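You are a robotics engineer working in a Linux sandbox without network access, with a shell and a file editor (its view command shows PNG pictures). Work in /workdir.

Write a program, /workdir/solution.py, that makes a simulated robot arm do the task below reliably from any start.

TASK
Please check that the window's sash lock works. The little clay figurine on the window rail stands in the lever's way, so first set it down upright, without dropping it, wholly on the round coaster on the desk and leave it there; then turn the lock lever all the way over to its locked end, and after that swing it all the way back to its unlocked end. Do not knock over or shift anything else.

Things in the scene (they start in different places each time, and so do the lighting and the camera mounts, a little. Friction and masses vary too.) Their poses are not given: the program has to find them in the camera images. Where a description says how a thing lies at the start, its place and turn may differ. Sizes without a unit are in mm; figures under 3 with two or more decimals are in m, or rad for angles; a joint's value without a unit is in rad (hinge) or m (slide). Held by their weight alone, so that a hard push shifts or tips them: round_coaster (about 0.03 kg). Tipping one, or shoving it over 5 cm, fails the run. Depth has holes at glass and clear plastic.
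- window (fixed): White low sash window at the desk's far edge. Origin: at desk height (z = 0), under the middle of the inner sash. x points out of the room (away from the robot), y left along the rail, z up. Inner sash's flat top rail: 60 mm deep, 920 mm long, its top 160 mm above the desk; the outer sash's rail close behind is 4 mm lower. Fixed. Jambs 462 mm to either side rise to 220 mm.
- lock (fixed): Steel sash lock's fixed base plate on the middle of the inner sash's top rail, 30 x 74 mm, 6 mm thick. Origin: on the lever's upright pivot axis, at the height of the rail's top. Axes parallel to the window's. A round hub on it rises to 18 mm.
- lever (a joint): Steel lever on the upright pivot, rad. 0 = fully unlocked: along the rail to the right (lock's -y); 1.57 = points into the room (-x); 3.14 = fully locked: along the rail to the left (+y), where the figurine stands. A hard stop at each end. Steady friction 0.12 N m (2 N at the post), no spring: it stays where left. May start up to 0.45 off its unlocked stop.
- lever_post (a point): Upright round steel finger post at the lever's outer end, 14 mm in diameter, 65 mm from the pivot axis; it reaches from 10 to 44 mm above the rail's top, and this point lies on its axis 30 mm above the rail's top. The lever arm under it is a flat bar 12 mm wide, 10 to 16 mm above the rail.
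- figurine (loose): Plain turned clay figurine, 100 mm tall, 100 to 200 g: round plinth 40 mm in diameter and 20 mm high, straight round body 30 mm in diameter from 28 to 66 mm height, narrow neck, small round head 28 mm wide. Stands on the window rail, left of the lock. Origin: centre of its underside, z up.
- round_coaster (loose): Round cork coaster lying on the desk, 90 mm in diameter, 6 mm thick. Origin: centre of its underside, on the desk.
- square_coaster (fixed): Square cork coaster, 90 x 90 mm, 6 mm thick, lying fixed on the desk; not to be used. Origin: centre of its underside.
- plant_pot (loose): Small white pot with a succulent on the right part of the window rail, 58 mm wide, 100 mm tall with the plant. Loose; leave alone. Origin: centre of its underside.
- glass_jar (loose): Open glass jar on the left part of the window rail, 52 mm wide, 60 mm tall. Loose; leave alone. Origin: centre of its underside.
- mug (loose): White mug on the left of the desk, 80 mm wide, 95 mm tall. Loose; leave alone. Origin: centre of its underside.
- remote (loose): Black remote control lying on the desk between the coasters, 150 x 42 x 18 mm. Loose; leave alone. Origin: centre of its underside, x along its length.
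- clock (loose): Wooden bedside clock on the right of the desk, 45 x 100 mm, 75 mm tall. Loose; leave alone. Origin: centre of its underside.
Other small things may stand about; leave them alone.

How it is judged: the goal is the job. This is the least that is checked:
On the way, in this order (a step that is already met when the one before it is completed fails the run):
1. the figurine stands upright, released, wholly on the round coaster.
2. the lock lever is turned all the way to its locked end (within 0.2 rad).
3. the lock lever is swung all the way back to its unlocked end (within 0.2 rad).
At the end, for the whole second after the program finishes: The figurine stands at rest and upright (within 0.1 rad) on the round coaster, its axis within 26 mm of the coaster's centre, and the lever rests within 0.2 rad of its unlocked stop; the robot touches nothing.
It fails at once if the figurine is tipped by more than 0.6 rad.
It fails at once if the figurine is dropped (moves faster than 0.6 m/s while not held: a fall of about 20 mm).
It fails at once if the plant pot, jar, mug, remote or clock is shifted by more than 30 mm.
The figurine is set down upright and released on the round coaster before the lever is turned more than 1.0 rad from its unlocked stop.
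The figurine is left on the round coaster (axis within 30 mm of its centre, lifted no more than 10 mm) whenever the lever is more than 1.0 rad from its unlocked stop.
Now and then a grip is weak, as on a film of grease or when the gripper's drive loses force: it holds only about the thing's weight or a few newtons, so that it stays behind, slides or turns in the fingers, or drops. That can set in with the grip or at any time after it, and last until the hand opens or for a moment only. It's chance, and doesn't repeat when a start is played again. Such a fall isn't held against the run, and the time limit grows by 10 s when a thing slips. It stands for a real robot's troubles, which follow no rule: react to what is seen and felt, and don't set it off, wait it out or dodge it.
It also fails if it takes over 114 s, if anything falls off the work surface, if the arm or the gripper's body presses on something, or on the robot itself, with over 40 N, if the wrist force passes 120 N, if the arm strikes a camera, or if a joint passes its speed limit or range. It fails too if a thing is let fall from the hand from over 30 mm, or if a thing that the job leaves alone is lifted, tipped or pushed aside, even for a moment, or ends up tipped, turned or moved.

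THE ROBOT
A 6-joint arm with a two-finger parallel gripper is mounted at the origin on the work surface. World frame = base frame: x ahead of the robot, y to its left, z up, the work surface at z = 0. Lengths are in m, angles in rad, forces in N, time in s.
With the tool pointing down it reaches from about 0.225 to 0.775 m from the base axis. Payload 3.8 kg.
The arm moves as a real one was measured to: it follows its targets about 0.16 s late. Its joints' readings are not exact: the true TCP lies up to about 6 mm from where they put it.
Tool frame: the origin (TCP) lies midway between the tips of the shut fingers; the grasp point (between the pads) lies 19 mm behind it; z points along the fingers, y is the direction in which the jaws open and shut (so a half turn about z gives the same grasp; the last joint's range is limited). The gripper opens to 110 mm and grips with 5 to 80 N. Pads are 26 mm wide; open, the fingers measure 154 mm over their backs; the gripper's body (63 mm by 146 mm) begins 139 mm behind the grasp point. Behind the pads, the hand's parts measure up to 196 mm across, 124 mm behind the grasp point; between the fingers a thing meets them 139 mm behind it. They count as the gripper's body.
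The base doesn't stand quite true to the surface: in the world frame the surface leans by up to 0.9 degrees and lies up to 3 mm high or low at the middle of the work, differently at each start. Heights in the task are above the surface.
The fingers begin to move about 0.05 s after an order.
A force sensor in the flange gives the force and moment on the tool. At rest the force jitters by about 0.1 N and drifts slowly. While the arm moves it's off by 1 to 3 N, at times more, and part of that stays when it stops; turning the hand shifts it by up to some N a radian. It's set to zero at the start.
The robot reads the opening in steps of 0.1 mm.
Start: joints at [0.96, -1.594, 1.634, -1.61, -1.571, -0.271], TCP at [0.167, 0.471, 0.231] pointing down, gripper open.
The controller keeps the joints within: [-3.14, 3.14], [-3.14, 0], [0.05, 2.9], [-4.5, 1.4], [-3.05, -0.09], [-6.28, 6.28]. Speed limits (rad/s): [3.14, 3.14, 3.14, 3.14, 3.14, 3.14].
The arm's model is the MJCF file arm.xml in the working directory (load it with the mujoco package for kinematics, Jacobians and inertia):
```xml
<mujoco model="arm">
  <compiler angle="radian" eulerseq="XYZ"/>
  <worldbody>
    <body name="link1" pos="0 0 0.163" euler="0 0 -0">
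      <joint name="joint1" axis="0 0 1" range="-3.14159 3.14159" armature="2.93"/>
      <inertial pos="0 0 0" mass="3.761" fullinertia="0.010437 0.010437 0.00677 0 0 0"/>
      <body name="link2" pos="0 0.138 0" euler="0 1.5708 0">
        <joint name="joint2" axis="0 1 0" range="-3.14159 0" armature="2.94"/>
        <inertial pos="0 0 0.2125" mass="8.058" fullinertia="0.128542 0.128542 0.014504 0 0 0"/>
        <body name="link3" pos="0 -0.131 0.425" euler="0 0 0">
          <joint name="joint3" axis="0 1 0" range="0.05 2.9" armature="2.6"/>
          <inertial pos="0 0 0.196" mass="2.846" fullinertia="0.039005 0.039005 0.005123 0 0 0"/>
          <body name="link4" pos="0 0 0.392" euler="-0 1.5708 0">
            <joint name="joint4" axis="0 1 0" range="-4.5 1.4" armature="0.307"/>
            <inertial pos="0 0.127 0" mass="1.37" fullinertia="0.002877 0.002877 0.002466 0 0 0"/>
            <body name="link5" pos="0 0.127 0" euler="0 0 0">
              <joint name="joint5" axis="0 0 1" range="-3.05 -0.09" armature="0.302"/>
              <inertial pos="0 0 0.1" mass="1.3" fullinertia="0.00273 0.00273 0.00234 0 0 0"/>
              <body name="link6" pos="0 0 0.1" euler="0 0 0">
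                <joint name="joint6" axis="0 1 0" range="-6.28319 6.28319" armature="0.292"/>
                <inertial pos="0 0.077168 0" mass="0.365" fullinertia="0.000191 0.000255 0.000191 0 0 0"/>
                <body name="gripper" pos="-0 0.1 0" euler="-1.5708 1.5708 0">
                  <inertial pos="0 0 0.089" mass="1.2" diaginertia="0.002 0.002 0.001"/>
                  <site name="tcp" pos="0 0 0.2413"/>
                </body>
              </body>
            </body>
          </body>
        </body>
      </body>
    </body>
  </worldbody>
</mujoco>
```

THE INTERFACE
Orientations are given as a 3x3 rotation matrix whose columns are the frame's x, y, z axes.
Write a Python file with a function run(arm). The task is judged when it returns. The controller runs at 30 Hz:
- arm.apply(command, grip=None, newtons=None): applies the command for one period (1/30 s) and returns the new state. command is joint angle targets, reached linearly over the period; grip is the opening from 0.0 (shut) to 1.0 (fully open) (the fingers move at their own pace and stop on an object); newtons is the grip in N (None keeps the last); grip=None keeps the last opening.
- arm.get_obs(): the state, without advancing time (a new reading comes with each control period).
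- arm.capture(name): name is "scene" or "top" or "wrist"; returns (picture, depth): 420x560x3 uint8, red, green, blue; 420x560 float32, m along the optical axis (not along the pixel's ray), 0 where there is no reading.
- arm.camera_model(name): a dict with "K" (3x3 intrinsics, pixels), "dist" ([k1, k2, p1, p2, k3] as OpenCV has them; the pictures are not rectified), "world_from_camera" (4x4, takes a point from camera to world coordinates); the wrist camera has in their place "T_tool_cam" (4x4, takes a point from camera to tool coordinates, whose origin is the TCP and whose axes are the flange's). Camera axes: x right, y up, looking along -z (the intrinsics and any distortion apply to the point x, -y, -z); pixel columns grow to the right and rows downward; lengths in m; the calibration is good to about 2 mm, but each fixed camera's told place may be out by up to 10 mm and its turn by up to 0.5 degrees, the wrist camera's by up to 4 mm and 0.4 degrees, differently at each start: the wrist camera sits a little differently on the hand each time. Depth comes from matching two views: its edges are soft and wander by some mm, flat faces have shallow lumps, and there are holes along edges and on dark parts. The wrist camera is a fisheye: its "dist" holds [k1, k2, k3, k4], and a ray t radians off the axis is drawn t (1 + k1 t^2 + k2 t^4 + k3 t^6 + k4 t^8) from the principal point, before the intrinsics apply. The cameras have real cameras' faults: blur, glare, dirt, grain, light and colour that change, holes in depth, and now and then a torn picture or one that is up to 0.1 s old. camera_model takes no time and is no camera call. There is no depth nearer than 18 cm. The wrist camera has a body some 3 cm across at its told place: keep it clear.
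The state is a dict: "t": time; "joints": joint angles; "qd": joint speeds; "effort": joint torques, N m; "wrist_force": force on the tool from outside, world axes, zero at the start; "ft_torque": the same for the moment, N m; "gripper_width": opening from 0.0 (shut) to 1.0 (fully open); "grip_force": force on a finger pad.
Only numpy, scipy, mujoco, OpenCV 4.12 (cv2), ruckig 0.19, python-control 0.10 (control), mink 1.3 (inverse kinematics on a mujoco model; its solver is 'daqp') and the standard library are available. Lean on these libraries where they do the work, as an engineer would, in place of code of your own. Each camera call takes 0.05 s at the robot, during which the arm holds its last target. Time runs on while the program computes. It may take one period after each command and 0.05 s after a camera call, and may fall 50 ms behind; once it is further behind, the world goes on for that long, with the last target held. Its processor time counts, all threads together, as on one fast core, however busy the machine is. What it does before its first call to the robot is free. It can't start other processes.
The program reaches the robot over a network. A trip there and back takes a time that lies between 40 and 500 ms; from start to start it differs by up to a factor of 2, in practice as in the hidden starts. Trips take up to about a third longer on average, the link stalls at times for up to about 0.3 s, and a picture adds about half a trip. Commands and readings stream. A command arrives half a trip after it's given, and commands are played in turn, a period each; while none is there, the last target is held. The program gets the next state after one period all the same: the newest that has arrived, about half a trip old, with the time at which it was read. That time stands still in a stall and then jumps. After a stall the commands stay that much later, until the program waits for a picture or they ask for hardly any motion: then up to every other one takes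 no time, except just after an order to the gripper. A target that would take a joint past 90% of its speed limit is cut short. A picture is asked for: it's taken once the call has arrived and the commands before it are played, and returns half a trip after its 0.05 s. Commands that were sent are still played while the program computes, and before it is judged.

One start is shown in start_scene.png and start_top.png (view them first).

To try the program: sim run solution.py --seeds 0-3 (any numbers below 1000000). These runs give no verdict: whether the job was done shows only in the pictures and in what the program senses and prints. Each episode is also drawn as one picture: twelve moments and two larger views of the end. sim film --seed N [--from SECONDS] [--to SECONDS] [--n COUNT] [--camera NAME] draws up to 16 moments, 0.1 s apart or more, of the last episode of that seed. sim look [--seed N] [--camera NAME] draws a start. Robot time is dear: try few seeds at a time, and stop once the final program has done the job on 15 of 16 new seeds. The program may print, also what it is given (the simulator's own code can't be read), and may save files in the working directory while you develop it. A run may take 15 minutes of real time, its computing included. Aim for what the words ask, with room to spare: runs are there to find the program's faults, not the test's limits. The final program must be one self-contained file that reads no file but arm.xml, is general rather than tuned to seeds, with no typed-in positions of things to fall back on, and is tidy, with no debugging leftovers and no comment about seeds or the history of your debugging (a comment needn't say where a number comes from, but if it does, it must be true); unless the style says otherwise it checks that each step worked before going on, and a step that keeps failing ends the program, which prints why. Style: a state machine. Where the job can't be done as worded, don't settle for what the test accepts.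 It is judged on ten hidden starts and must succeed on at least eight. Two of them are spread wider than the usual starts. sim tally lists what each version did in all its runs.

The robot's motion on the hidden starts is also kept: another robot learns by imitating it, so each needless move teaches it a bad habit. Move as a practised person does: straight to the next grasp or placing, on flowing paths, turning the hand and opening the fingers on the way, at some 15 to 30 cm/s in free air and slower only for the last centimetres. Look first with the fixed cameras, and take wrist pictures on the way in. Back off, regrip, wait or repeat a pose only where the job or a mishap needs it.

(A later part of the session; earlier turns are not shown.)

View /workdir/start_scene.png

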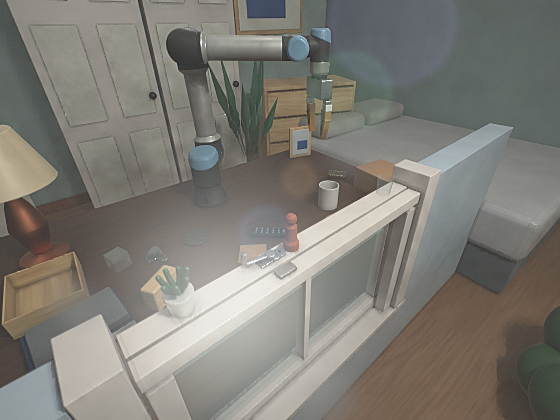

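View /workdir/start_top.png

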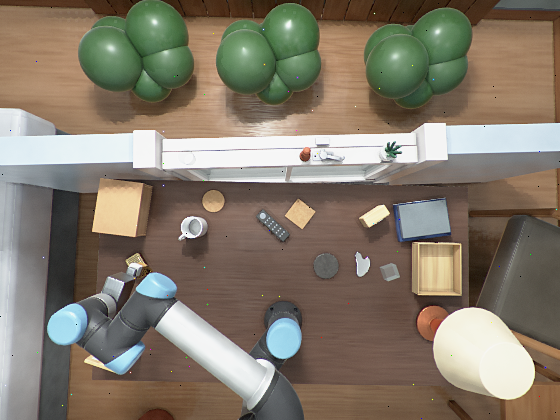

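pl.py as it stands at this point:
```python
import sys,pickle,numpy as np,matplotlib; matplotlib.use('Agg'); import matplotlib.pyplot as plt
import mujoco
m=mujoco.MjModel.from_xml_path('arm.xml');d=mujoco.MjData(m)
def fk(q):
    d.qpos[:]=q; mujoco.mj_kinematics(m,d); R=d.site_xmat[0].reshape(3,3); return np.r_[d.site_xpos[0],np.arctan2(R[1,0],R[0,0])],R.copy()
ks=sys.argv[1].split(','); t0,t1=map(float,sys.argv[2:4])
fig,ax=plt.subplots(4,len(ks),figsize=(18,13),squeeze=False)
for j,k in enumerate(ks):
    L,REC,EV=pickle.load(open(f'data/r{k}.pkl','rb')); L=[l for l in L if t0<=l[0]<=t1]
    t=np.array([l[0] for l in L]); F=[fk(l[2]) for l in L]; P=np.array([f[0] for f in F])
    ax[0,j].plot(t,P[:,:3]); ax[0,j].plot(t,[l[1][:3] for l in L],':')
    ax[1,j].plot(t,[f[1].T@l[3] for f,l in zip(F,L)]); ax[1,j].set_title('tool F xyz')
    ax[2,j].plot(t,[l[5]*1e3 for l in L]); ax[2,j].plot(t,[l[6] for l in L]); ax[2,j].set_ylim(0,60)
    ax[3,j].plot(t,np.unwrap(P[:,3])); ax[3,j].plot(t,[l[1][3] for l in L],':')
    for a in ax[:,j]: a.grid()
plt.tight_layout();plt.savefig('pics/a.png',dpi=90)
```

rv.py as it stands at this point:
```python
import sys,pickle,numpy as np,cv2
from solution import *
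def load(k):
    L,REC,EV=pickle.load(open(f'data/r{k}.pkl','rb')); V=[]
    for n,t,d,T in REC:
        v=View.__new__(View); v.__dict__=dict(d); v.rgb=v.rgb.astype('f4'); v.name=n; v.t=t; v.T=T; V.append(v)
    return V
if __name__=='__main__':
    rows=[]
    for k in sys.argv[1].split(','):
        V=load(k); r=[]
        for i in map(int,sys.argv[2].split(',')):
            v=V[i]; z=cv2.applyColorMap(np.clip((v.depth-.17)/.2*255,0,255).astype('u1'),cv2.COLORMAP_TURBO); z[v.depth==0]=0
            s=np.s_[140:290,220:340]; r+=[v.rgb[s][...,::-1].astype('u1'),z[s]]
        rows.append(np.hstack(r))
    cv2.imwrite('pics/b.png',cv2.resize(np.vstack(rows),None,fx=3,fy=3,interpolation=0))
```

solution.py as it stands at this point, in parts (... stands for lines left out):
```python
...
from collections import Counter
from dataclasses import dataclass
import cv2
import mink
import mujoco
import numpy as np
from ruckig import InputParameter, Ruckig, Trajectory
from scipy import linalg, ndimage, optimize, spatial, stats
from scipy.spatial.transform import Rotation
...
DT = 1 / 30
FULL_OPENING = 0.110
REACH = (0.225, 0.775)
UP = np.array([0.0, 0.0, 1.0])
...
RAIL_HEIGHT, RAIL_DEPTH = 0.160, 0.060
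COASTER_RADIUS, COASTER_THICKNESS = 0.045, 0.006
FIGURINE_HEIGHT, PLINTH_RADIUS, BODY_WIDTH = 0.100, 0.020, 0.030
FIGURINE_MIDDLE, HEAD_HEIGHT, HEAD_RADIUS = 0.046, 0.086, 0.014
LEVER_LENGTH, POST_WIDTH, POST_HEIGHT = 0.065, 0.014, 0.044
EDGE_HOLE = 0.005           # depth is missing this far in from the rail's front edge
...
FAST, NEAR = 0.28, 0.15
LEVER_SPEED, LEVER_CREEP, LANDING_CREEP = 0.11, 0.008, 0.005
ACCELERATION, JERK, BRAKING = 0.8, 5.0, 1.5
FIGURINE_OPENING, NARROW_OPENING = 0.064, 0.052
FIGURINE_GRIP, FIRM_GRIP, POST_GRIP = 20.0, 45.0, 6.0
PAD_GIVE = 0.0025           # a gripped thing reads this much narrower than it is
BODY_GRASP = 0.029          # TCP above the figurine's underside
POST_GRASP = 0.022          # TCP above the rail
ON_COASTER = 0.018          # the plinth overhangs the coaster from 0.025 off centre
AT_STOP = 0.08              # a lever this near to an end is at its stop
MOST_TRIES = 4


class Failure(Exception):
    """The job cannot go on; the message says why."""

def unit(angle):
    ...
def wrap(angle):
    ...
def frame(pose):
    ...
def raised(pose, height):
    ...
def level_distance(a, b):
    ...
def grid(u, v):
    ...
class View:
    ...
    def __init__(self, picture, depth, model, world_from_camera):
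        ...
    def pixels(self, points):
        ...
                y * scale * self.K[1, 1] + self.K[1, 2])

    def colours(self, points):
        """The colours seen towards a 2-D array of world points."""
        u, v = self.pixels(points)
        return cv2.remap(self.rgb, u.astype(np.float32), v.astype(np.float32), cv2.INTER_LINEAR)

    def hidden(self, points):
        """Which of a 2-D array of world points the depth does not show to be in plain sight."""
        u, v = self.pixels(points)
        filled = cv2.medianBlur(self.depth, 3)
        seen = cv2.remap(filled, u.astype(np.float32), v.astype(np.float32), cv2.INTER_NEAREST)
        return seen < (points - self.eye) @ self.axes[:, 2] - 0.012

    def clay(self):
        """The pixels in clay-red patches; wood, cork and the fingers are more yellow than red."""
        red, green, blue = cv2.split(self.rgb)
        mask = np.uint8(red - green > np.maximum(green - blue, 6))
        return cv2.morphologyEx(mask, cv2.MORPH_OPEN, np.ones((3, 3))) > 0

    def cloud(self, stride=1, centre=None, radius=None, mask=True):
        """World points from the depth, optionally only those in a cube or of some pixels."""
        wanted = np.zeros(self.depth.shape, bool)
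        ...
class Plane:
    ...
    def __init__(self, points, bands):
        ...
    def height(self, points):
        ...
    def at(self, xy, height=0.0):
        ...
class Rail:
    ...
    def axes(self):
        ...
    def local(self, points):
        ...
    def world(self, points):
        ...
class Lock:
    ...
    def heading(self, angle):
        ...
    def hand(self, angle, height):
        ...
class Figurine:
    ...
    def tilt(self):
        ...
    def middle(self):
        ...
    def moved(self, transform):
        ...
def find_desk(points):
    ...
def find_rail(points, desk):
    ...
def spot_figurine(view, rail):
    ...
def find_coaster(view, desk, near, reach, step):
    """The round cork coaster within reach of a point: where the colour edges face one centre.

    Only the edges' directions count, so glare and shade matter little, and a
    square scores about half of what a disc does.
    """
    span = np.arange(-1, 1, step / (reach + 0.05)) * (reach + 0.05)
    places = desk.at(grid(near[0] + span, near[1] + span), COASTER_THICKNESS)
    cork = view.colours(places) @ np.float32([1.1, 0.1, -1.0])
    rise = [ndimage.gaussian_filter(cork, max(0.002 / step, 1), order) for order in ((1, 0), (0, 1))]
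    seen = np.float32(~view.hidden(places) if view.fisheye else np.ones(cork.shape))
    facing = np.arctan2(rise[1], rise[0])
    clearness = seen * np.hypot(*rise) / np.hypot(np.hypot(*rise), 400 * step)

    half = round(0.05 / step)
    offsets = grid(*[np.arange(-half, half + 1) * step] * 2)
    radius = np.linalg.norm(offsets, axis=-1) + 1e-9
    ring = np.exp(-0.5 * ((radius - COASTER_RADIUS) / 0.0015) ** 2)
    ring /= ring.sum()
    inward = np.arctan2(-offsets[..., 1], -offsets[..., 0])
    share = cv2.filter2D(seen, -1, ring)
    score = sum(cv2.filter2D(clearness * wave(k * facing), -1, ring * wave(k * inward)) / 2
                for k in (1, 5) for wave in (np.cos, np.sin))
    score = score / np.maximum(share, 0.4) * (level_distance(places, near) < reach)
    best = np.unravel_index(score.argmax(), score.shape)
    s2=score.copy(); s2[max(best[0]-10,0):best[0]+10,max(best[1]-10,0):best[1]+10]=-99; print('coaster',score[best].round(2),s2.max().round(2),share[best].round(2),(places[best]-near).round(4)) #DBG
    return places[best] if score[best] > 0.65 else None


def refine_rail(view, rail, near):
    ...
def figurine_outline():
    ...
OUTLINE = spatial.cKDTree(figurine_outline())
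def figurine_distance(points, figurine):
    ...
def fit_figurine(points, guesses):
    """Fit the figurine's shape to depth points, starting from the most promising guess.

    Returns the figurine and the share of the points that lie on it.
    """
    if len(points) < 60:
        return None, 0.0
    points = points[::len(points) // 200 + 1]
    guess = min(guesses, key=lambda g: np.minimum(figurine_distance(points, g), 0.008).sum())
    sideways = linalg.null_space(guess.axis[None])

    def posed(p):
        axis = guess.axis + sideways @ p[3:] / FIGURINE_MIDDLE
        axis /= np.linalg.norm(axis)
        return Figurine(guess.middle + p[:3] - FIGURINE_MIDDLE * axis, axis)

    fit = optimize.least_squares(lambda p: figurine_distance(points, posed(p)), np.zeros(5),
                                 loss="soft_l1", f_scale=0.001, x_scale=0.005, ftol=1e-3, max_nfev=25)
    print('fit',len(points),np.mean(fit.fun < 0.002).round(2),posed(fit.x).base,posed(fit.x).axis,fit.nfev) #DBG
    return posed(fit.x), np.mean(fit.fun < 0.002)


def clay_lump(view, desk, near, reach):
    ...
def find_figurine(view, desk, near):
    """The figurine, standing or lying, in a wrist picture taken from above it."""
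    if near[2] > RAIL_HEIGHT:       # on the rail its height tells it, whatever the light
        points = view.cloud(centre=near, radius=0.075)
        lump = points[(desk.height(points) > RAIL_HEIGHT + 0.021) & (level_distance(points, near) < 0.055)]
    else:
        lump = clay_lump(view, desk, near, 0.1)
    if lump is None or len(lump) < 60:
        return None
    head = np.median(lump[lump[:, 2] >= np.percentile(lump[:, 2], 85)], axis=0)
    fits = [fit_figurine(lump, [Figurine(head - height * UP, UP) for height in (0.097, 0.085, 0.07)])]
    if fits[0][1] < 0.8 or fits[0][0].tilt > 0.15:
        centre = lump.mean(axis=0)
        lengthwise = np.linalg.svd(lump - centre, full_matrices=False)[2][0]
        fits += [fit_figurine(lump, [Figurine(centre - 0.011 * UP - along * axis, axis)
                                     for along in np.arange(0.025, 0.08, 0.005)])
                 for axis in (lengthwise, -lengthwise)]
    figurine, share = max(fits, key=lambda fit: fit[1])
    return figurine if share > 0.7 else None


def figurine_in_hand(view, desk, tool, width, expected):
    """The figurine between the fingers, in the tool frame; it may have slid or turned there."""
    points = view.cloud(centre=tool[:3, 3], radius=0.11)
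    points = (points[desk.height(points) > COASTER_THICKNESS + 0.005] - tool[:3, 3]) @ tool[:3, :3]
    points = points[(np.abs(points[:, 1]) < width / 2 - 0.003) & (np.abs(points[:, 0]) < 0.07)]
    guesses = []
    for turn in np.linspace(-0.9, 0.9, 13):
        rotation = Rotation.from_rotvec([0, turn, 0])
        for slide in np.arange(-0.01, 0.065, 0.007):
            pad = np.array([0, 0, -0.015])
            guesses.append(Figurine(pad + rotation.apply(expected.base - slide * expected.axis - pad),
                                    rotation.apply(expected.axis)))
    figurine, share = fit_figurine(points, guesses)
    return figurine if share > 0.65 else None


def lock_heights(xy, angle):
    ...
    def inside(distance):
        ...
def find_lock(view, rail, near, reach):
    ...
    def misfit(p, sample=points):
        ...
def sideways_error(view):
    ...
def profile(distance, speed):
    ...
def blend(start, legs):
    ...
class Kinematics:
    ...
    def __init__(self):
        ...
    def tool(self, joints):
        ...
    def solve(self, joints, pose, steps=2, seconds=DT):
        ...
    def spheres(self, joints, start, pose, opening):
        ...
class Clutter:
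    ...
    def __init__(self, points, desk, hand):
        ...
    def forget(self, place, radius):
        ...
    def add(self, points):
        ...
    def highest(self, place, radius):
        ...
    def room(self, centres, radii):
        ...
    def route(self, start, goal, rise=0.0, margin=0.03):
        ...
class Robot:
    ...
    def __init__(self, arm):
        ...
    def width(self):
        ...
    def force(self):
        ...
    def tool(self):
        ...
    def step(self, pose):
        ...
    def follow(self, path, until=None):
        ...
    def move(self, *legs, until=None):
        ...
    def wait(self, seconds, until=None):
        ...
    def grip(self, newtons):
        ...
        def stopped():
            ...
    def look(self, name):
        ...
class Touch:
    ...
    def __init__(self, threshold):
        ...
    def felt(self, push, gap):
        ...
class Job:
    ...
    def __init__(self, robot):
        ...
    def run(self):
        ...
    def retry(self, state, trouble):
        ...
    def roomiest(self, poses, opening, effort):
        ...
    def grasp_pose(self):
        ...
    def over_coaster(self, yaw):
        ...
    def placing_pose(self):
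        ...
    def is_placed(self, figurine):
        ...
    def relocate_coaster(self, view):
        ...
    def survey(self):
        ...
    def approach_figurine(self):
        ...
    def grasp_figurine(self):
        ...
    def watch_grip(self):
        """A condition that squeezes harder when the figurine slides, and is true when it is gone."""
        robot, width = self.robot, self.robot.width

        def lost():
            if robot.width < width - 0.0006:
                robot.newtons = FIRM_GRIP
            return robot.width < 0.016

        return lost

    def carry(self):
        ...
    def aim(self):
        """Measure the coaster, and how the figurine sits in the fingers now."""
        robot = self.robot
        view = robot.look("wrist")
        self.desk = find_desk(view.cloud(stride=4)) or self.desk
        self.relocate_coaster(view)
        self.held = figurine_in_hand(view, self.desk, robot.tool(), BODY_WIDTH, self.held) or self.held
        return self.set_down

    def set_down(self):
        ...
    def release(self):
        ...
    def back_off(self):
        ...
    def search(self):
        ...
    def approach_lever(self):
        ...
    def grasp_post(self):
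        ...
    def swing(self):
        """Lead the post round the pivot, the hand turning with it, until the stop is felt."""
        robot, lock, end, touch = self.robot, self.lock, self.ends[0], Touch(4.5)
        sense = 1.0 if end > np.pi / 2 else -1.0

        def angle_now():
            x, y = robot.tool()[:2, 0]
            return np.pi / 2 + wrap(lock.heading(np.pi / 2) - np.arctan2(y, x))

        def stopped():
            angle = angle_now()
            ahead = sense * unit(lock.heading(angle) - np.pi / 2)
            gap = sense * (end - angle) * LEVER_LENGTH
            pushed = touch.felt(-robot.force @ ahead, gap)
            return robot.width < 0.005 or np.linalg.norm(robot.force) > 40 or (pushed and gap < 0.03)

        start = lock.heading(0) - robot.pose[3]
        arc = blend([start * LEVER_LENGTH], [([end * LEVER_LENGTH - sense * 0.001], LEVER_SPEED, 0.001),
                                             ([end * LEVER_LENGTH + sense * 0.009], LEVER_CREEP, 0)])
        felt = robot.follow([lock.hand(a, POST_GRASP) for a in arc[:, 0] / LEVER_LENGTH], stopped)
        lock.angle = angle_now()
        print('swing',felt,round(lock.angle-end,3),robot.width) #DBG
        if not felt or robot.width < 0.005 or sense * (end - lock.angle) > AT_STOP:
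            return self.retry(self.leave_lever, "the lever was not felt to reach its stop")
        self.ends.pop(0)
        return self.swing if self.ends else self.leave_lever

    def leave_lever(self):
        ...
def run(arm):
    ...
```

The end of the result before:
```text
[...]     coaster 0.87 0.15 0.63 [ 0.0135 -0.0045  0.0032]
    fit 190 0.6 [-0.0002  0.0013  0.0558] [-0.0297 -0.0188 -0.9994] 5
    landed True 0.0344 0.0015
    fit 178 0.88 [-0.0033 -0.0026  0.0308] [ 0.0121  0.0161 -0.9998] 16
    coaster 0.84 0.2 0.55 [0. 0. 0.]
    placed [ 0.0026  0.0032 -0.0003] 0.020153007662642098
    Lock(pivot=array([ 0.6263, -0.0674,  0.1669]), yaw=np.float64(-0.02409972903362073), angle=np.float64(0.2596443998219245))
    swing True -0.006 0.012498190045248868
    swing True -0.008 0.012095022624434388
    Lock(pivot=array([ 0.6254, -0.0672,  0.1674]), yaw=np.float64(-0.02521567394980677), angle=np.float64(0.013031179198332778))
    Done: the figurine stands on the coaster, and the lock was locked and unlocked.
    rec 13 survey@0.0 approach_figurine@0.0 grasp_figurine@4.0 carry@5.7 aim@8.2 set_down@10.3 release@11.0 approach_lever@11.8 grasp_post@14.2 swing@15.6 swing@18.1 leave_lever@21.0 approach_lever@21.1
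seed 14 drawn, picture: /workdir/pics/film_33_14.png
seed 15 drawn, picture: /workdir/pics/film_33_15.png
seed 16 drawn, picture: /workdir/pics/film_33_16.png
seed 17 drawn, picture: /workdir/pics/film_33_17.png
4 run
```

```bash
cd /workdir; sim film --seed 15 --from 10 --to 23 --n 16; python pl.py 13,14 6.5 24; ls pics | grep part
```

View /workdir/pics/a.png

View /workdir/pics/film_33_15.png

```text
picture: /workdir/pics/part_1_15.png
part_0_13.png
part_1_15.png
```

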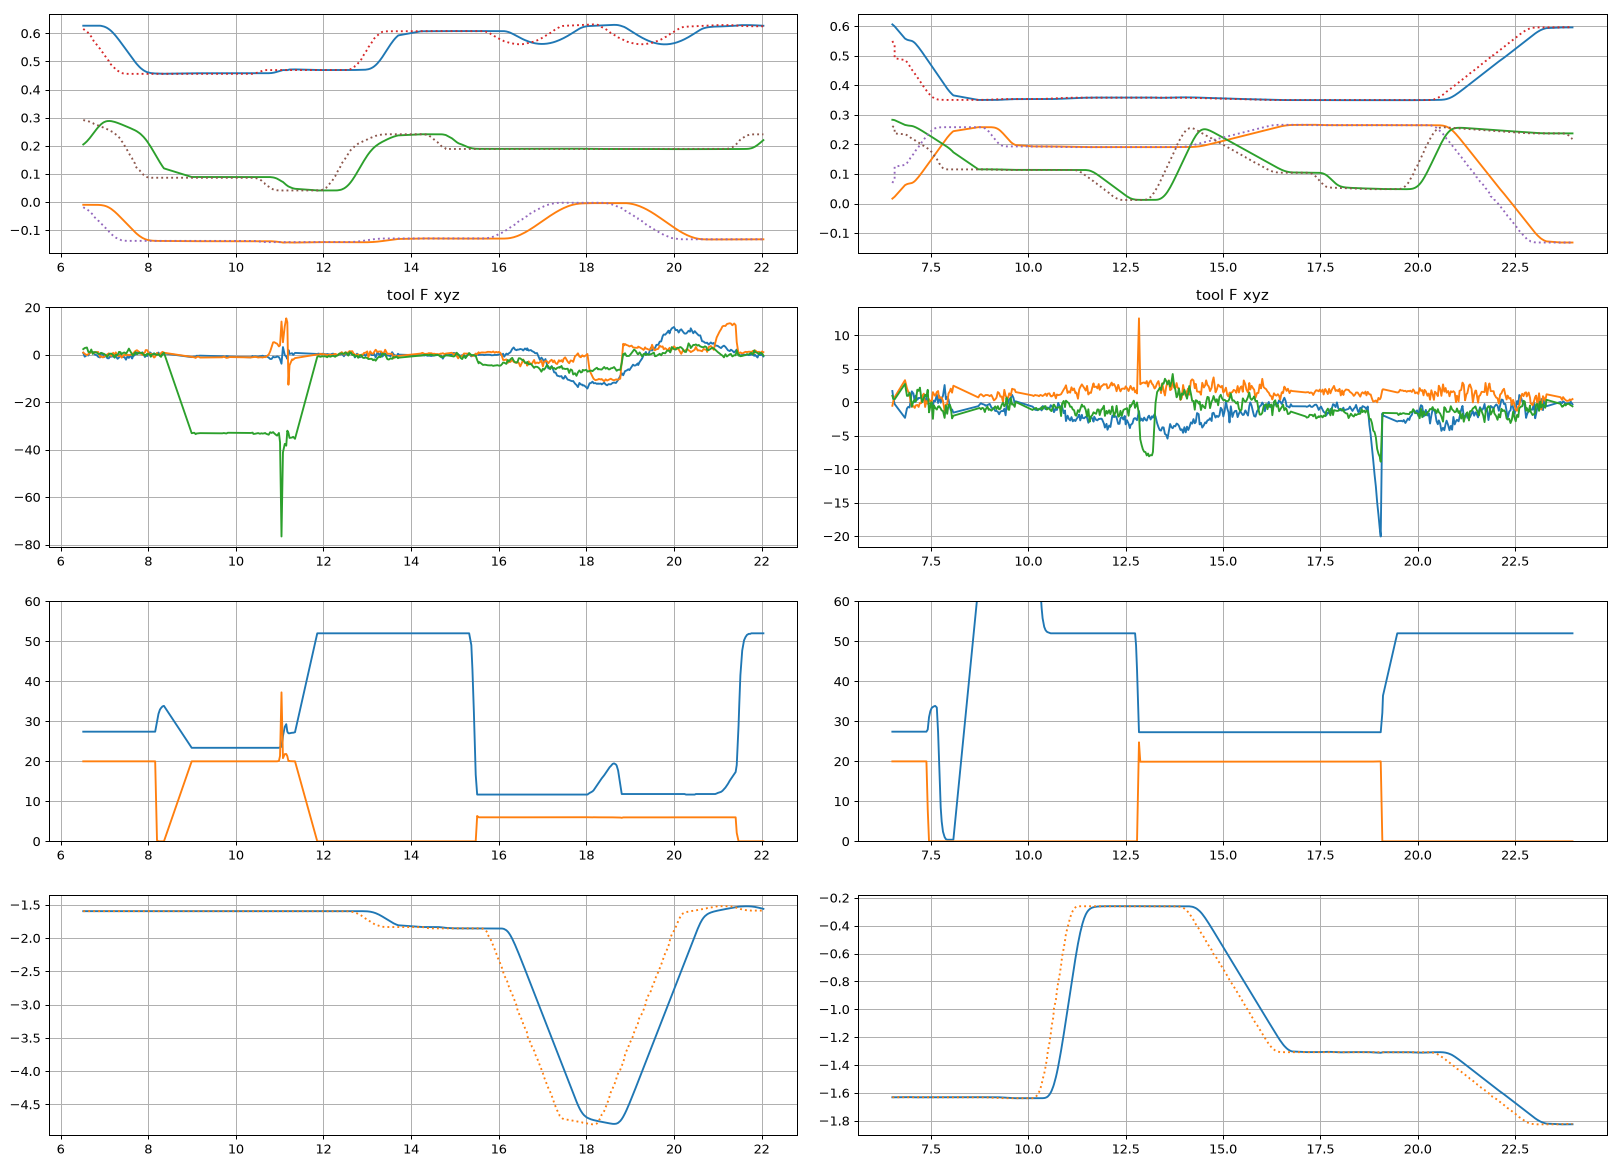

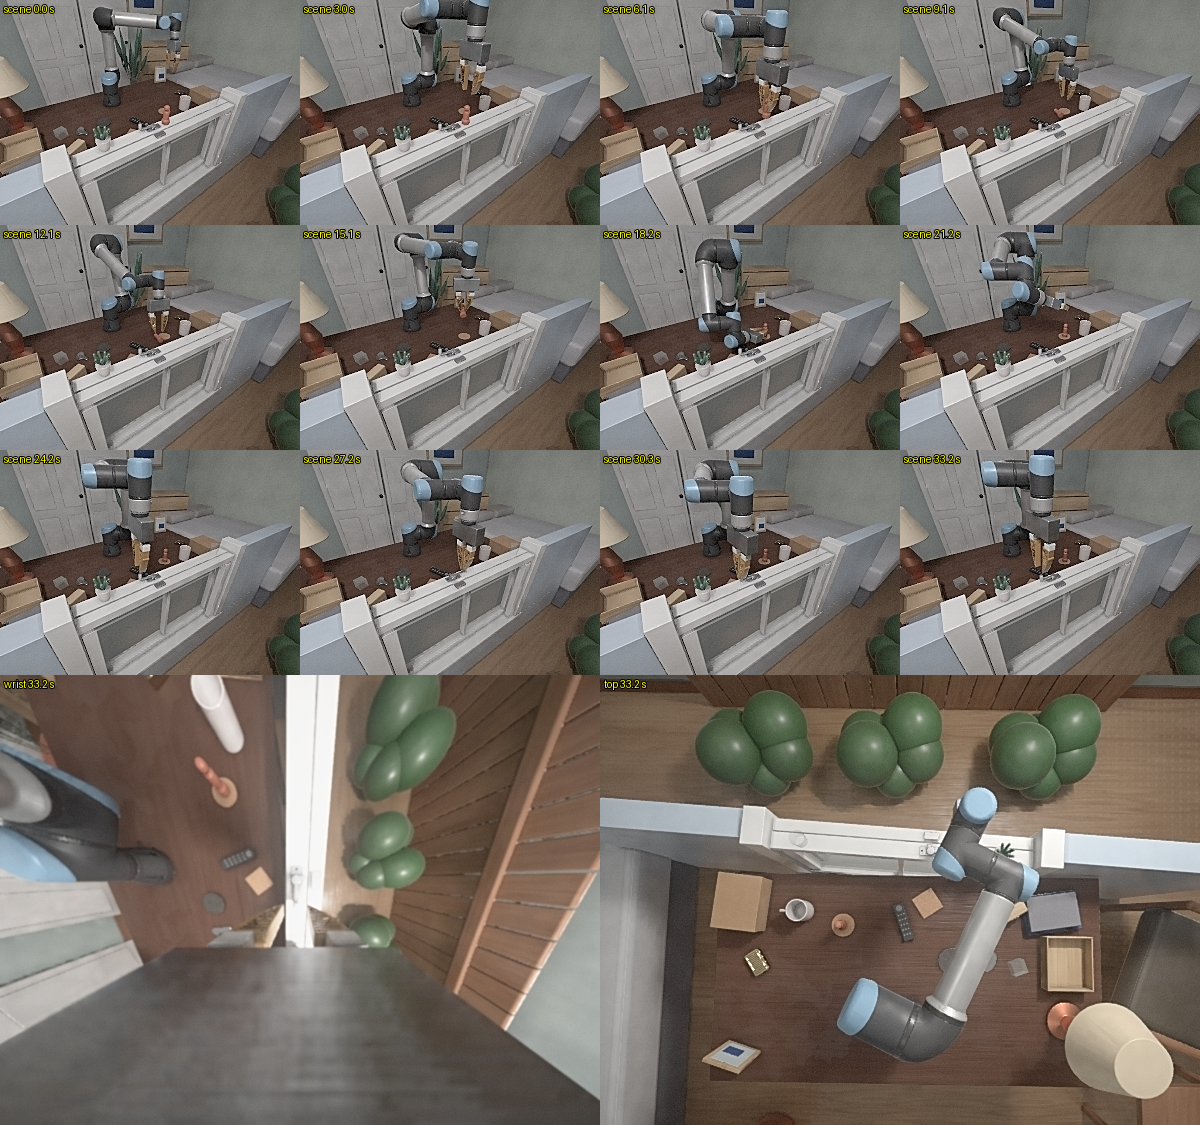

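```bash
cd /workdir; python - <<'E'
exec(open('ed.py').read())
rep("fit.fun < 0.002)","fit.fun < 0.0025)")
rep("fits[0][1] < 0.8 or","fits[0][1] < 0.75 or"); rep("share > 0.7 else","share > 0.65 else")
between("    def hidden(","    def clay(",'''    def hidden(self, points):
        """Which of a 2-D array of world points have something in front of them."""
        u, v = self.pixels(points)
        filled = cv2.medianBlur(self.depth, 3)
        seen = cv2.remap(filled, u.astype(np.float32), v.astype(np.float32), cv2.INTER_NEAREST)
        ahead = (points - self.eye) @ self.axes[:, 2] - seen
        if self.fisheye:            # the hand is too near to give any depth
            return ahead > 0.012
        return (ahead > 0.035) & (seen > 0)

''')
rep("np.float32(~view.hidden(places) if view.fisheye else np.ones(cork.shape))","np.float32(~view.hidden(places))")
rep('''    score = score / np.maximum(share, 0.4) * (level_distance(places, near) < reach)
''','''    score /= np.maximum(share, 0.4 if view.fisheye else 0.9)
    score *= (level_distance(places, near) < reach) & (places[..., 0] > 0)
''')
rep("print('coaster',score[best].round(2),s2.max().round(2),","print('coaster',score[best].round(2),s2.max().round(2),places.reshape(-1,3)[s2.argmax()].round(2),")
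rep('''            if robot.width < width - 0.0006:
''','''            if robot.width < width - 0.0006 or robot.obs["grip_force"] < 0.7 * FIGURINE_GRIP:
''')
rep("squeezes harder when the figurine slides, and is true when it is gone","squeezes harder when the grip gives, and is true when the figurine is gone")
rep('''        self.held = figurine_in_hand(view, self.desk, robot.tool(), BODY_WIDTH, self.held) or self.held
        return self.set_down
''','''        self.held = figurine_in_hand(view, self.desk, robot.tool(), robot.width + PAD_GIVE, self.held) or self.held
        has_landed = robot.force[2] > 12        # it slid so far that it stands on the coaster already
        return self.release if has_landed else self.set_down
''')
rep("AT_STOP = 0.08","AT_STOP = 0.06")
rep('''        sense = 1.0 if end > np.pi / 2 else -1.0

        def angle_now():
            x, y = robot.tool()[:2, 0]
            return np.pi / 2 + wrap(lock.heading(np.pi / 2) - np.arctan2(y, x))
''','''        sense = 1.0 if end > np.pi / 2 else -1.0

        def angle_now():
            """The lever follows the hand, less what the post forces the fingers apart."""
            x, y = robot.tool()[:2, 0]
            lag = max(robot.width + PAD_GIVE - POST_WIDTH, 0) / 2 / LEVER_LENGTH
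            return np.pi / 2 + wrap(lock.heading(np.pi / 2) - np.arctan2(y, x)) - sense * lag
''')
rep('''            return robot.width < 0.005 or np.linalg.norm(robot.force) > 40 or (pushed and gap < 0.03)
''','''            lost = not 0.005 < robot.width < 0.032
            return lost or np.linalg.norm(robot.force) > 40 or (pushed and gap < 0.03)
''')
save()
E
cat > t6.py <<'E'
from rv import *
import glob,time
np.set_printoptions(precision=3,suppress=True)
for f in sorted(glob.glob('data/r*.pkl'),key=lambda s:int(s[6:-4])):
    V=load(f[6:-4]); P=V[0].cloud(2); desk=find_desk(P); t=time.time(); find_coaster(V[0],desk,np.zeros(3),.7,.003)
E
python t6.py; sed -n '/state machine$/,$p' solution.py
```

```text
coaster 0.89 0.56 [ 0.01 -0.58  0.01] 1.0 [0.447 0.171 0.014]
coaster 0.98 0.41 [ 0.01 -0.57  0.  ] 1.0 [0.468 0.261 0.002]
coaster 0.86 0.35 [ 0.02 -0.58  0.  ] 1.0 [0.366 0.261 0.014]
coaster 0.93 0.6 [ 0.01 -0.58  0.  ] 1.0 [ 0.429 -0.216  0.009]
coaster 0.86 0.35 [ 0.02 -0.58  0.  ] 1.0 [0.366 0.261 0.014]
coaster 0.95 0.46 [ 0.02 -0.58 -0.  ] 1.0 [ 0.402 -0.24   0.002]
coaster 0.94 0.49 [ 0.   -0.57  0.01] 1.0 [ 0.423 -0.27   0.004]
coaster 0.82 0.47 [ 0.02 -0.59  0.02] 1.0 [0.432 0.204 0.009]
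coaster 0.95 0.53 [ 0.01 -0.58 -0.  ] 1.0 [0.459 0.222 0.012]
coaster 0.97 0.46 [ 0.41 -0.31  0.01] 1.0 [0.423 0.141 0.006]
coaster 0.97 0.43 [ 0.44 -0.07  0.01] 1.0 [0.351 0.258 0.011]
coaster 0.97 0.49 [ 0.03 -0.58  0.02] 1.0 [0.336 0.333 0.013]
coaster 0.81 0.44 [ 0.41 -0.22  0.01] 1.0 [0.462 0.339 0.013]
coaster 0.96 0.43 [0.43 0.25 0.01] 1.0 [ 0.456 -0.138  0.007]
coaster 0.97 0.43 [ 0.44 -0.07  0.01] 1.0 [0.351 0.258 0.011]
coaster 0.97 0.49 [ 0.03 -0.58  0.02] 1.0 [0.336 0.333 0.013]
coaster 0.81 0.44 [ 0.42 -0.28  0.01] 1.0 [0.435 0.144 0.002]
# ------------------------------------------------------------- state machine

class Job:
    """Each state does one step, checks it, and returns the state to go to next."""

    def __init__(self, robot):
        self.robot = robot
        self.desk = self.rail = self.clutter = self.coaster = self.figurine = self.lock = None
        self.held = None                    # the figurine in the tool frame
        self.ends = [np.pi, 0.0]            # the lever's stops that are still to be reached
        self.troubles = Counter()

    def run(self):
        state = self.survey
        while state is not None:
            state = state()

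    def retry(self, state, trouble):
        """Report a trouble and go to the state that deals with it, unless it keeps coming back."""
        self.troubles[trouble] += 1
        if self.troubles[trouble] >= MOST_TRIES:
            raise Failure(f"{trouble}, {MOST_TRIES} times")
        print(f"{self.robot.obs['t']:.1f} s: {trouble}")
        return state

    def roomiest(self, poses, opening, effort):
        """Of some hand poses, the one of least effort that keeps clear of the things about."""
        best, least = None, np.inf
        for pose in sorted(poses, key=effort):
            if effort(pose) >= least:
                break
            spheres = self.robot.kinematics.spheres(self.robot.joints, self.robot.pose, pose, opening)
            room = -1.0 if spheres is None else self.clutter.room(*spheres)
            cost = effort(pose) + 150 * max(0.025 - room, 0)
            if room > -0.004 and cost < least:
                best, least = pose, cost
                print('roomy',pose,round(room,3)) #DBG
        if best is None:
            raise Failure("there is no room for the hand round the figurine or the coaster")
        return best

    def grasp_pose(self):
        """How to take the body: from above if it stands, leaning over its head if it lies."""
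        figurine, yaw = self.figurine, self.robot.pose[3]
        if figurine.tilt < 0.3:
            tcp = figurine.middle + (BODY_GRASP - FIGURINE_MIDDLE) * UP
            if tcp[2] > RAIL_HEIGHT:
                return np.r_[tcp, yaw, 0]
            poses = [np.r_[tcp, yaw + turn, 0] for turn in np.linspace(-np.pi / 2, np.pi / 2, 7)]
            return self.roomiest(poses, FIGURINE_OPENING, lambda pose: abs(pose[3] - yaw))
        heading, poses = np.arctan2(figurine.axis[1], figurine.axis[0]), []
        for side, turn in ((-1, 0), (1, np.pi)):
            for lean in np.array([0.5, 0.4, 0.3, 0.2]) * figurine.tilt:
                pose = np.r_[figurine.middle, yaw + wrap(heading + turn - yaw), side * lean]
                pose[:3] += 0.009 * frame(pose)[:3, 2]
                poses.append(pose)
        return self.roomiest(poses, NARROW_OPENING, lambda pose: 0.2 * abs(pose[3] - yaw) - 3 * abs(pose[4]))

    def over_coaster(self, yaw):
        """The hand pose in which the held figurine stands upright on the coaster's centre."""
        pitch = np.arctan2(self.held.axis[0], -self.held.axis[2])
        pose = np.array([0, 0, 0, yaw, pitch if abs(pitch) > 0.1 else 0.0])
        pose[:3] = self.coaster - self.held.moved(frame(pose)).base
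        return pose

    def placing_pose(self):
        yaw = self.robot.pose[3]
        yaws = [y for y in yaw + np.linspace(-np.pi, np.pi, 25) if abs(y + np.pi / 2) < np.pi + 0.2]
        return self.roomiest(map(self.over_coaster, yaws), NARROW_OPENING, lambda pose: abs(pose[3] - yaw))

    def is_placed(self, figurine):
        return (figurine.tilt < 0.2 and level_distance(figurine.base, self.coaster) < ON_COASTER
                and abs(figurine.base[2] - self.coaster[2]) < 0.006)

    def relocate_coaster(self, view):
        coaster = find_coaster(view, self.desk, self.coaster, 0.04, 0.0015)
        self.coaster = self.desk.at(self.coaster, COASTER_THICKNESS) if coaster is None else coaster

    # The states.

    def survey(self):
        """Find the desk, the rail, the coaster and the figurine with the fixed cameras."""
        top = self.robot.look("top")
        points = top.cloud(stride=2)
        self.desk = find_desk(points)
        self.rail = self.desk and find_rail(points, self.desk)
        if self.rail is None:
            return self.retry(self.survey, "the window rail is not to be seen")
        self.coaster = find_coaster(top, self.desk, np.zeros(3), 0.7, 0.003)
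        if self.coaster is None:
            return self.retry(self.survey, "the round coaster is not to be seen")
        place = spot_figurine(top, self.rail)
        if place is None:
            place = spot_figurine(self.robot.look("scene"), self.rail)
        if place is None:
            return self.retry(self.survey, "the figurine is not to be seen on the rail")
        self.figurine = Figurine(place, UP)
        self.clutter = Clutter(points, self.desk, self.robot.pose)
        self.clutter.forget(place, 0.035)
        return self.approach_figurine

    def approach_figurine(self):
        """Stop just above the figurine and measure it, and the lock while it is beside it."""
        robot, before = self.robot, self.figurine
        robot.opening = FIGURINE_OPENING
        hover = np.r_[before.middle + 0.095 * UP, self.rail.yaw - np.pi / 2, 0]
        hover[2] = max(hover[2], self.clutter.highest(hover, 0.1) + 0.03)
        robot.move(*self.clutter.route(robot.pose, hover))
        view = robot.look("wrist")
        self.desk = find_desk(view.cloud(stride=4)) or self.desk
        figurine = find_figurine(view, self.desk, before.middle)
        if figurine is None:
            return self.retry(self.search, "the wrist camera does not find the figurine")
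        self.figurine = figurine
        if self.lock is None:
            self.rail = refine_rail(view, self.rail, figurine.base) or Rail(figurine.base, self.rail.yaw)
            beside = figurine.base - 0.075 * self.rail.axes[1]
            self.lock = find_lock(view, self.rail, beside, 0.05) or Lock(beside, self.rail.yaw, 0.2)
            return self.grasp_figurine
        self.relocate_coaster(view)
        if self.is_placed(figurine):
            return self.approach_lever
        if figurine.tilt > 0.3 and level_distance(figurine.middle, before.middle) > 0.012:
            return self.retry(self.approach_figurine, "the figurine has not come to rest")
        if figurine.middle[2] < RAIL_HEIGHT:
            points = view.cloud(2, figurine.middle, 0.1)
            shadow = np.linspace(figurine.base, figurine.base + FIGURINE_HEIGHT * figurine.axis, 10)
            apart = spatial.distance.cdist(points[:, :2], shadow[:, :2]).min(axis=1) > PLINTH_RADIUS + 0.006
            self.clutter.add(points[apart & (self.desk.height(points) > 0.012) & (points[:, 2] < hover[2] - 0.02)])
        return self.grasp_figurine

    def grasp_figurine(self):
        robot, pose = self.robot, self.grasp_pose()
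        if pose[4]:
            robot.opening = NARROW_OPENING
        robot.move((np.r_[pose[:2], robot.pose[2], pose[3], 0], FAST, 0.01), (pose, NEAR, 0))
        if abs(robot.grip(FIGURINE_GRIP) - BODY_WIDTH) > 0.005:
            return self.retry(self.back_off, "the fingers did not shut on the figurine's body")
        self.held = Figurine(BODY_GRASP * UP, -UP)
        if pose[4]:
            self.held = self.figurine.moved(np.linalg.inv(frame(pose)))
        return self.carry

    def watch_grip(self):
        """A condition that squeezes harder when the grip gives, and is true when the figurine is gone."""
        robot, width = self.robot, self.robot.width

        def lost():
            if robot.width < width - 0.0006 or robot.obs["grip_force"] < 0.7 * FIGURINE_GRIP:
                robot.newtons = FIRM_GRIP
            return robot.width < 0.016

        return lost

    def carry(self):
        """Lift the figurine straight up by its own height, and bring it over the coaster."""
        robot, start = self.robot, self.robot.pose
        landed = self.placing_pose()
        rise = max(FIGURINE_HEIGHT, 0.27 - start[2] if start[4] else 0)
        legs = self.clutter.route(start, raised(landed, 0.05), rise, margin=0.09)
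        if not robot.move(*legs, until=self.watch_grip()):
            return self.aim
        left_behind = level_distance(robot.tool()[:3, 3], start) < 0.02 and not start[4]
        return self.retry(self.approach_figurine if left_behind else self.search,
                          "the figurine slipped out of the fingers")

    def aim(self):
        """Measure the coaster, and how the figurine sits in the fingers now."""
        robot = self.robot
        view = robot.look("wrist")
        self.desk = find_desk(view.cloud(stride=4)) or self.desk
        self.relocate_coaster(view)
        self.held = figurine_in_hand(view, self.desk, robot.tool(), robot.width + PAD_GIVE, self.held) or self.held
        has_landed = robot.force[2] > 12        # it slid so far that it stands on the coaster already
        return self.release if has_landed else self.set_down

    def set_down(self):
        """Lower the figurine until the coaster is felt to carry it."""
        robot, lost, touch = self.robot, self.watch_grip(), Touch(3.5)
        landed = self.over_coaster(robot.pose[3])
        if abs(landed[4] - robot.pose[4]) > 0.2:
            landed = self.placing_pose()
        touched = robot.move(
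            (np.r_[landed[:2], robot.pose[2], landed[3:]], NEAR, 0.025),
            (raised(landed, 0.002), NEAR, 0.001), (raised(landed, -0.012), LANDING_CREEP, 0),
            until=lambda: lost() or touch.felt(robot.force[2], robot.tool()[2, 3] - landed[2]))
        gap = robot.tool()[2, 3] - landed[2]
        print('landed',touched,round(gap,4),round(robot.pose[2]-landed[2],4)) #DBG
        if lost():
            return self.retry(self.back_off, "the figurine slipped out of the fingers")
        if not touched:
            print("The coaster was not felt; the figurine is low enough to be let go.")
        return self.release

    def release(self):
        """Open the fingers and see that the figurine stands on the coaster by itself."""
        robot = self.robot
        robot.opening = NARROW_OPENING
        robot.wait(0.1)
        view, tool = robot.look("wrist"), robot.tool()
        seen = figurine_in_hand(view, self.desk, tool, NARROW_OPENING - 0.006, self.held)
        self.figurine = (seen or self.held).moved(tool)
        self.relocate_coaster(view)
        print('placed',self.figurine.base-self.coaster,self.figurine.tilt) #DBG
        if seen is None or not self.is_placed(self.figurine):
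            return self.retry(self.back_off, "the figurine is not seen standing on the coaster")
        self.clutter.add(self.coaster + FIGURINE_HEIGHT * UP)
        return self.approach_lever

    def back_off(self):
        """Open the fingers and lift them clear of the figurine."""
        robot = self.robot
        robot.opening = NARROW_OPENING
        robot.wait(0.2)
        robot.move((raised(robot.pose, 0.13), FAST, 0))
        return self.search

    def search(self):
        """Find a figurine that has got away: with the wrist camera, or else the fixed ones."""
        robot = self.robot
        robot.opening = FIGURINE_OPENING
        for name in ("wrist", "top", "scene"):
            view = robot.look(name)
            lump = clay_lump(view, self.desk, robot.pose[:3], 0.45)
            if lump is None:
                continue
            centre = np.median(lump, axis=0)
            found = None
            if view.fisheye:
                found = find_figurine(view, self.desk, centre)
            elif self.clutter.highest(centre, 0.03) < centre[2] - 0.01:     # it was not there before
                found = Figurine(centre - FIGURINE_MIDDLE * UP, UP)
            if found is not None:
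                self.figurine = found
                return self.approach_figurine
        lookout = np.r_[robot.pose[:2], 0.35, -np.pi / 2 - np.sign(robot.pose[3] + np.pi / 2 + 0.5) * np.pi / 2, 0]
        robot.move(*self.clutter.route(robot.pose, lookout))
        return self.retry(self.search, "the figurine is nowhere to be seen")

    def approach_lever(self):
        """Stop just above the lever's post and measure the lock."""
        robot = self.robot
        misses = self.troubles["the wrist camera does not find the lock"]
        hover = self.lock.hand(self.lock.angle, POST_HEIGHT + 0.03 + 0.015 * misses)
        if level_distance(robot.pose, hover) < 0.05:
            robot.move((hover, FAST, 0))
        else:
            rise = min(0.22 if robot.pose[4] else 0.12, max(0.26 - robot.pose[2], 0))
            robot.move(*self.clutter.route(robot.pose, hover, rise))
        view = robot.look("wrist")
        rail = refine_rail(view, self.rail, self.lock.pivot) or self.rail
        lock = find_lock(view, rail, self.lock.pivot, 0.04)
        print(lock) #DBG
        if lock is None:
            return self.retry(self.approach_lever, "the wrist camera does not find the lock")
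        self.lock = lock
        if self.ends and abs(lock.angle - self.ends[0]) < AT_STOP:
            self.ends.pop(0)
        if not self.ends and lock.angle > AT_STOP:
            self.ends = [0.0]
            return self.retry(self.grasp_post, "the lever did not stay at its unlocked end")
        return self.grasp_post if self.ends else None

    def grasp_post(self):
        robot, pose = self.robot, self.lock.hand(self.lock.angle, POST_GRASP)
        robot.move((np.r_[pose[:2], robot.pose[2], pose[3:]], NEAR, 0.015), (pose, NEAR, 0))
        if abs(robot.grip(POST_GRIP) - POST_WIDTH) > 0.004:
            return self.retry(self.leave_lever, "the fingers did not shut on the lever's post")
        return self.swing

    def swing(self):
        """Lead the post round the pivot, the hand turning with it, until the stop is felt."""
        robot, lock, end, touch = self.robot, self.lock, self.ends[0], Touch(4.5)
        sense = 1.0 if end > np.pi / 2 else -1.0

        def angle_now():
            """The lever follows the hand, less what the post forces the fingers apart."""
            x, y = robot.tool()[:2, 0]
            lag = max(robot.width + PAD_GIVE - POST_WIDTH, 0) / 2 / LEVER_LENGTH
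            return np.pi / 2 + wrap(lock.heading(np.pi / 2) - np.arctan2(y, x)) - sense * lag

        def stopped():
            angle = angle_now()
            ahead = sense * unit(lock.heading(angle) - np.pi / 2)
            gap = sense * (end - angle) * LEVER_LENGTH
            pushed = touch.felt(-robot.force @ ahead, gap)
            lost = not 0.005 < robot.width < 0.032
            return lost or np.linalg.norm(robot.force) > 40 or (pushed and gap < 0.03)

        start = lock.heading(0) - robot.pose[3]
        arc = blend([start * LEVER_LENGTH], [([end * LEVER_LENGTH - sense * 0.001], LEVER_SPEED, 0.001),
                                             ([end * LEVER_LENGTH + sense * 0.009], LEVER_CREEP, 0)])
        felt = robot.follow([lock.hand(a, POST_GRASP) for a in arc[:, 0] / LEVER_LENGTH], stopped)
        lock.angle = angle_now()
        print('swing',felt,round(lock.angle-end,3),robot.width) #DBG
        if not felt or robot.width < 0.005 or sense * (end - lock.angle) > AT_STOP:
            return self.retry(self.leave_lever, "the lever was not felt to reach its stop")
        self.ends.pop(0)
        return self.swing if self.ends else self.leave_lever

    def leave_lever(self):
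        """Let go of the post; the look from above then tells where the lever stands."""
        self.robot.opening = NARROW_OPENING
        self.robot.wait(0.15)
        return self.approach_lever


def run(arm):
    try:
        Job(Robot(arm)).run()
    except Failure as failure:
        print(f"Stopped: {failure}.")
    else:
        print("Done: the figurine stands on the coaster, and the lock was locked and unlocked.")
```

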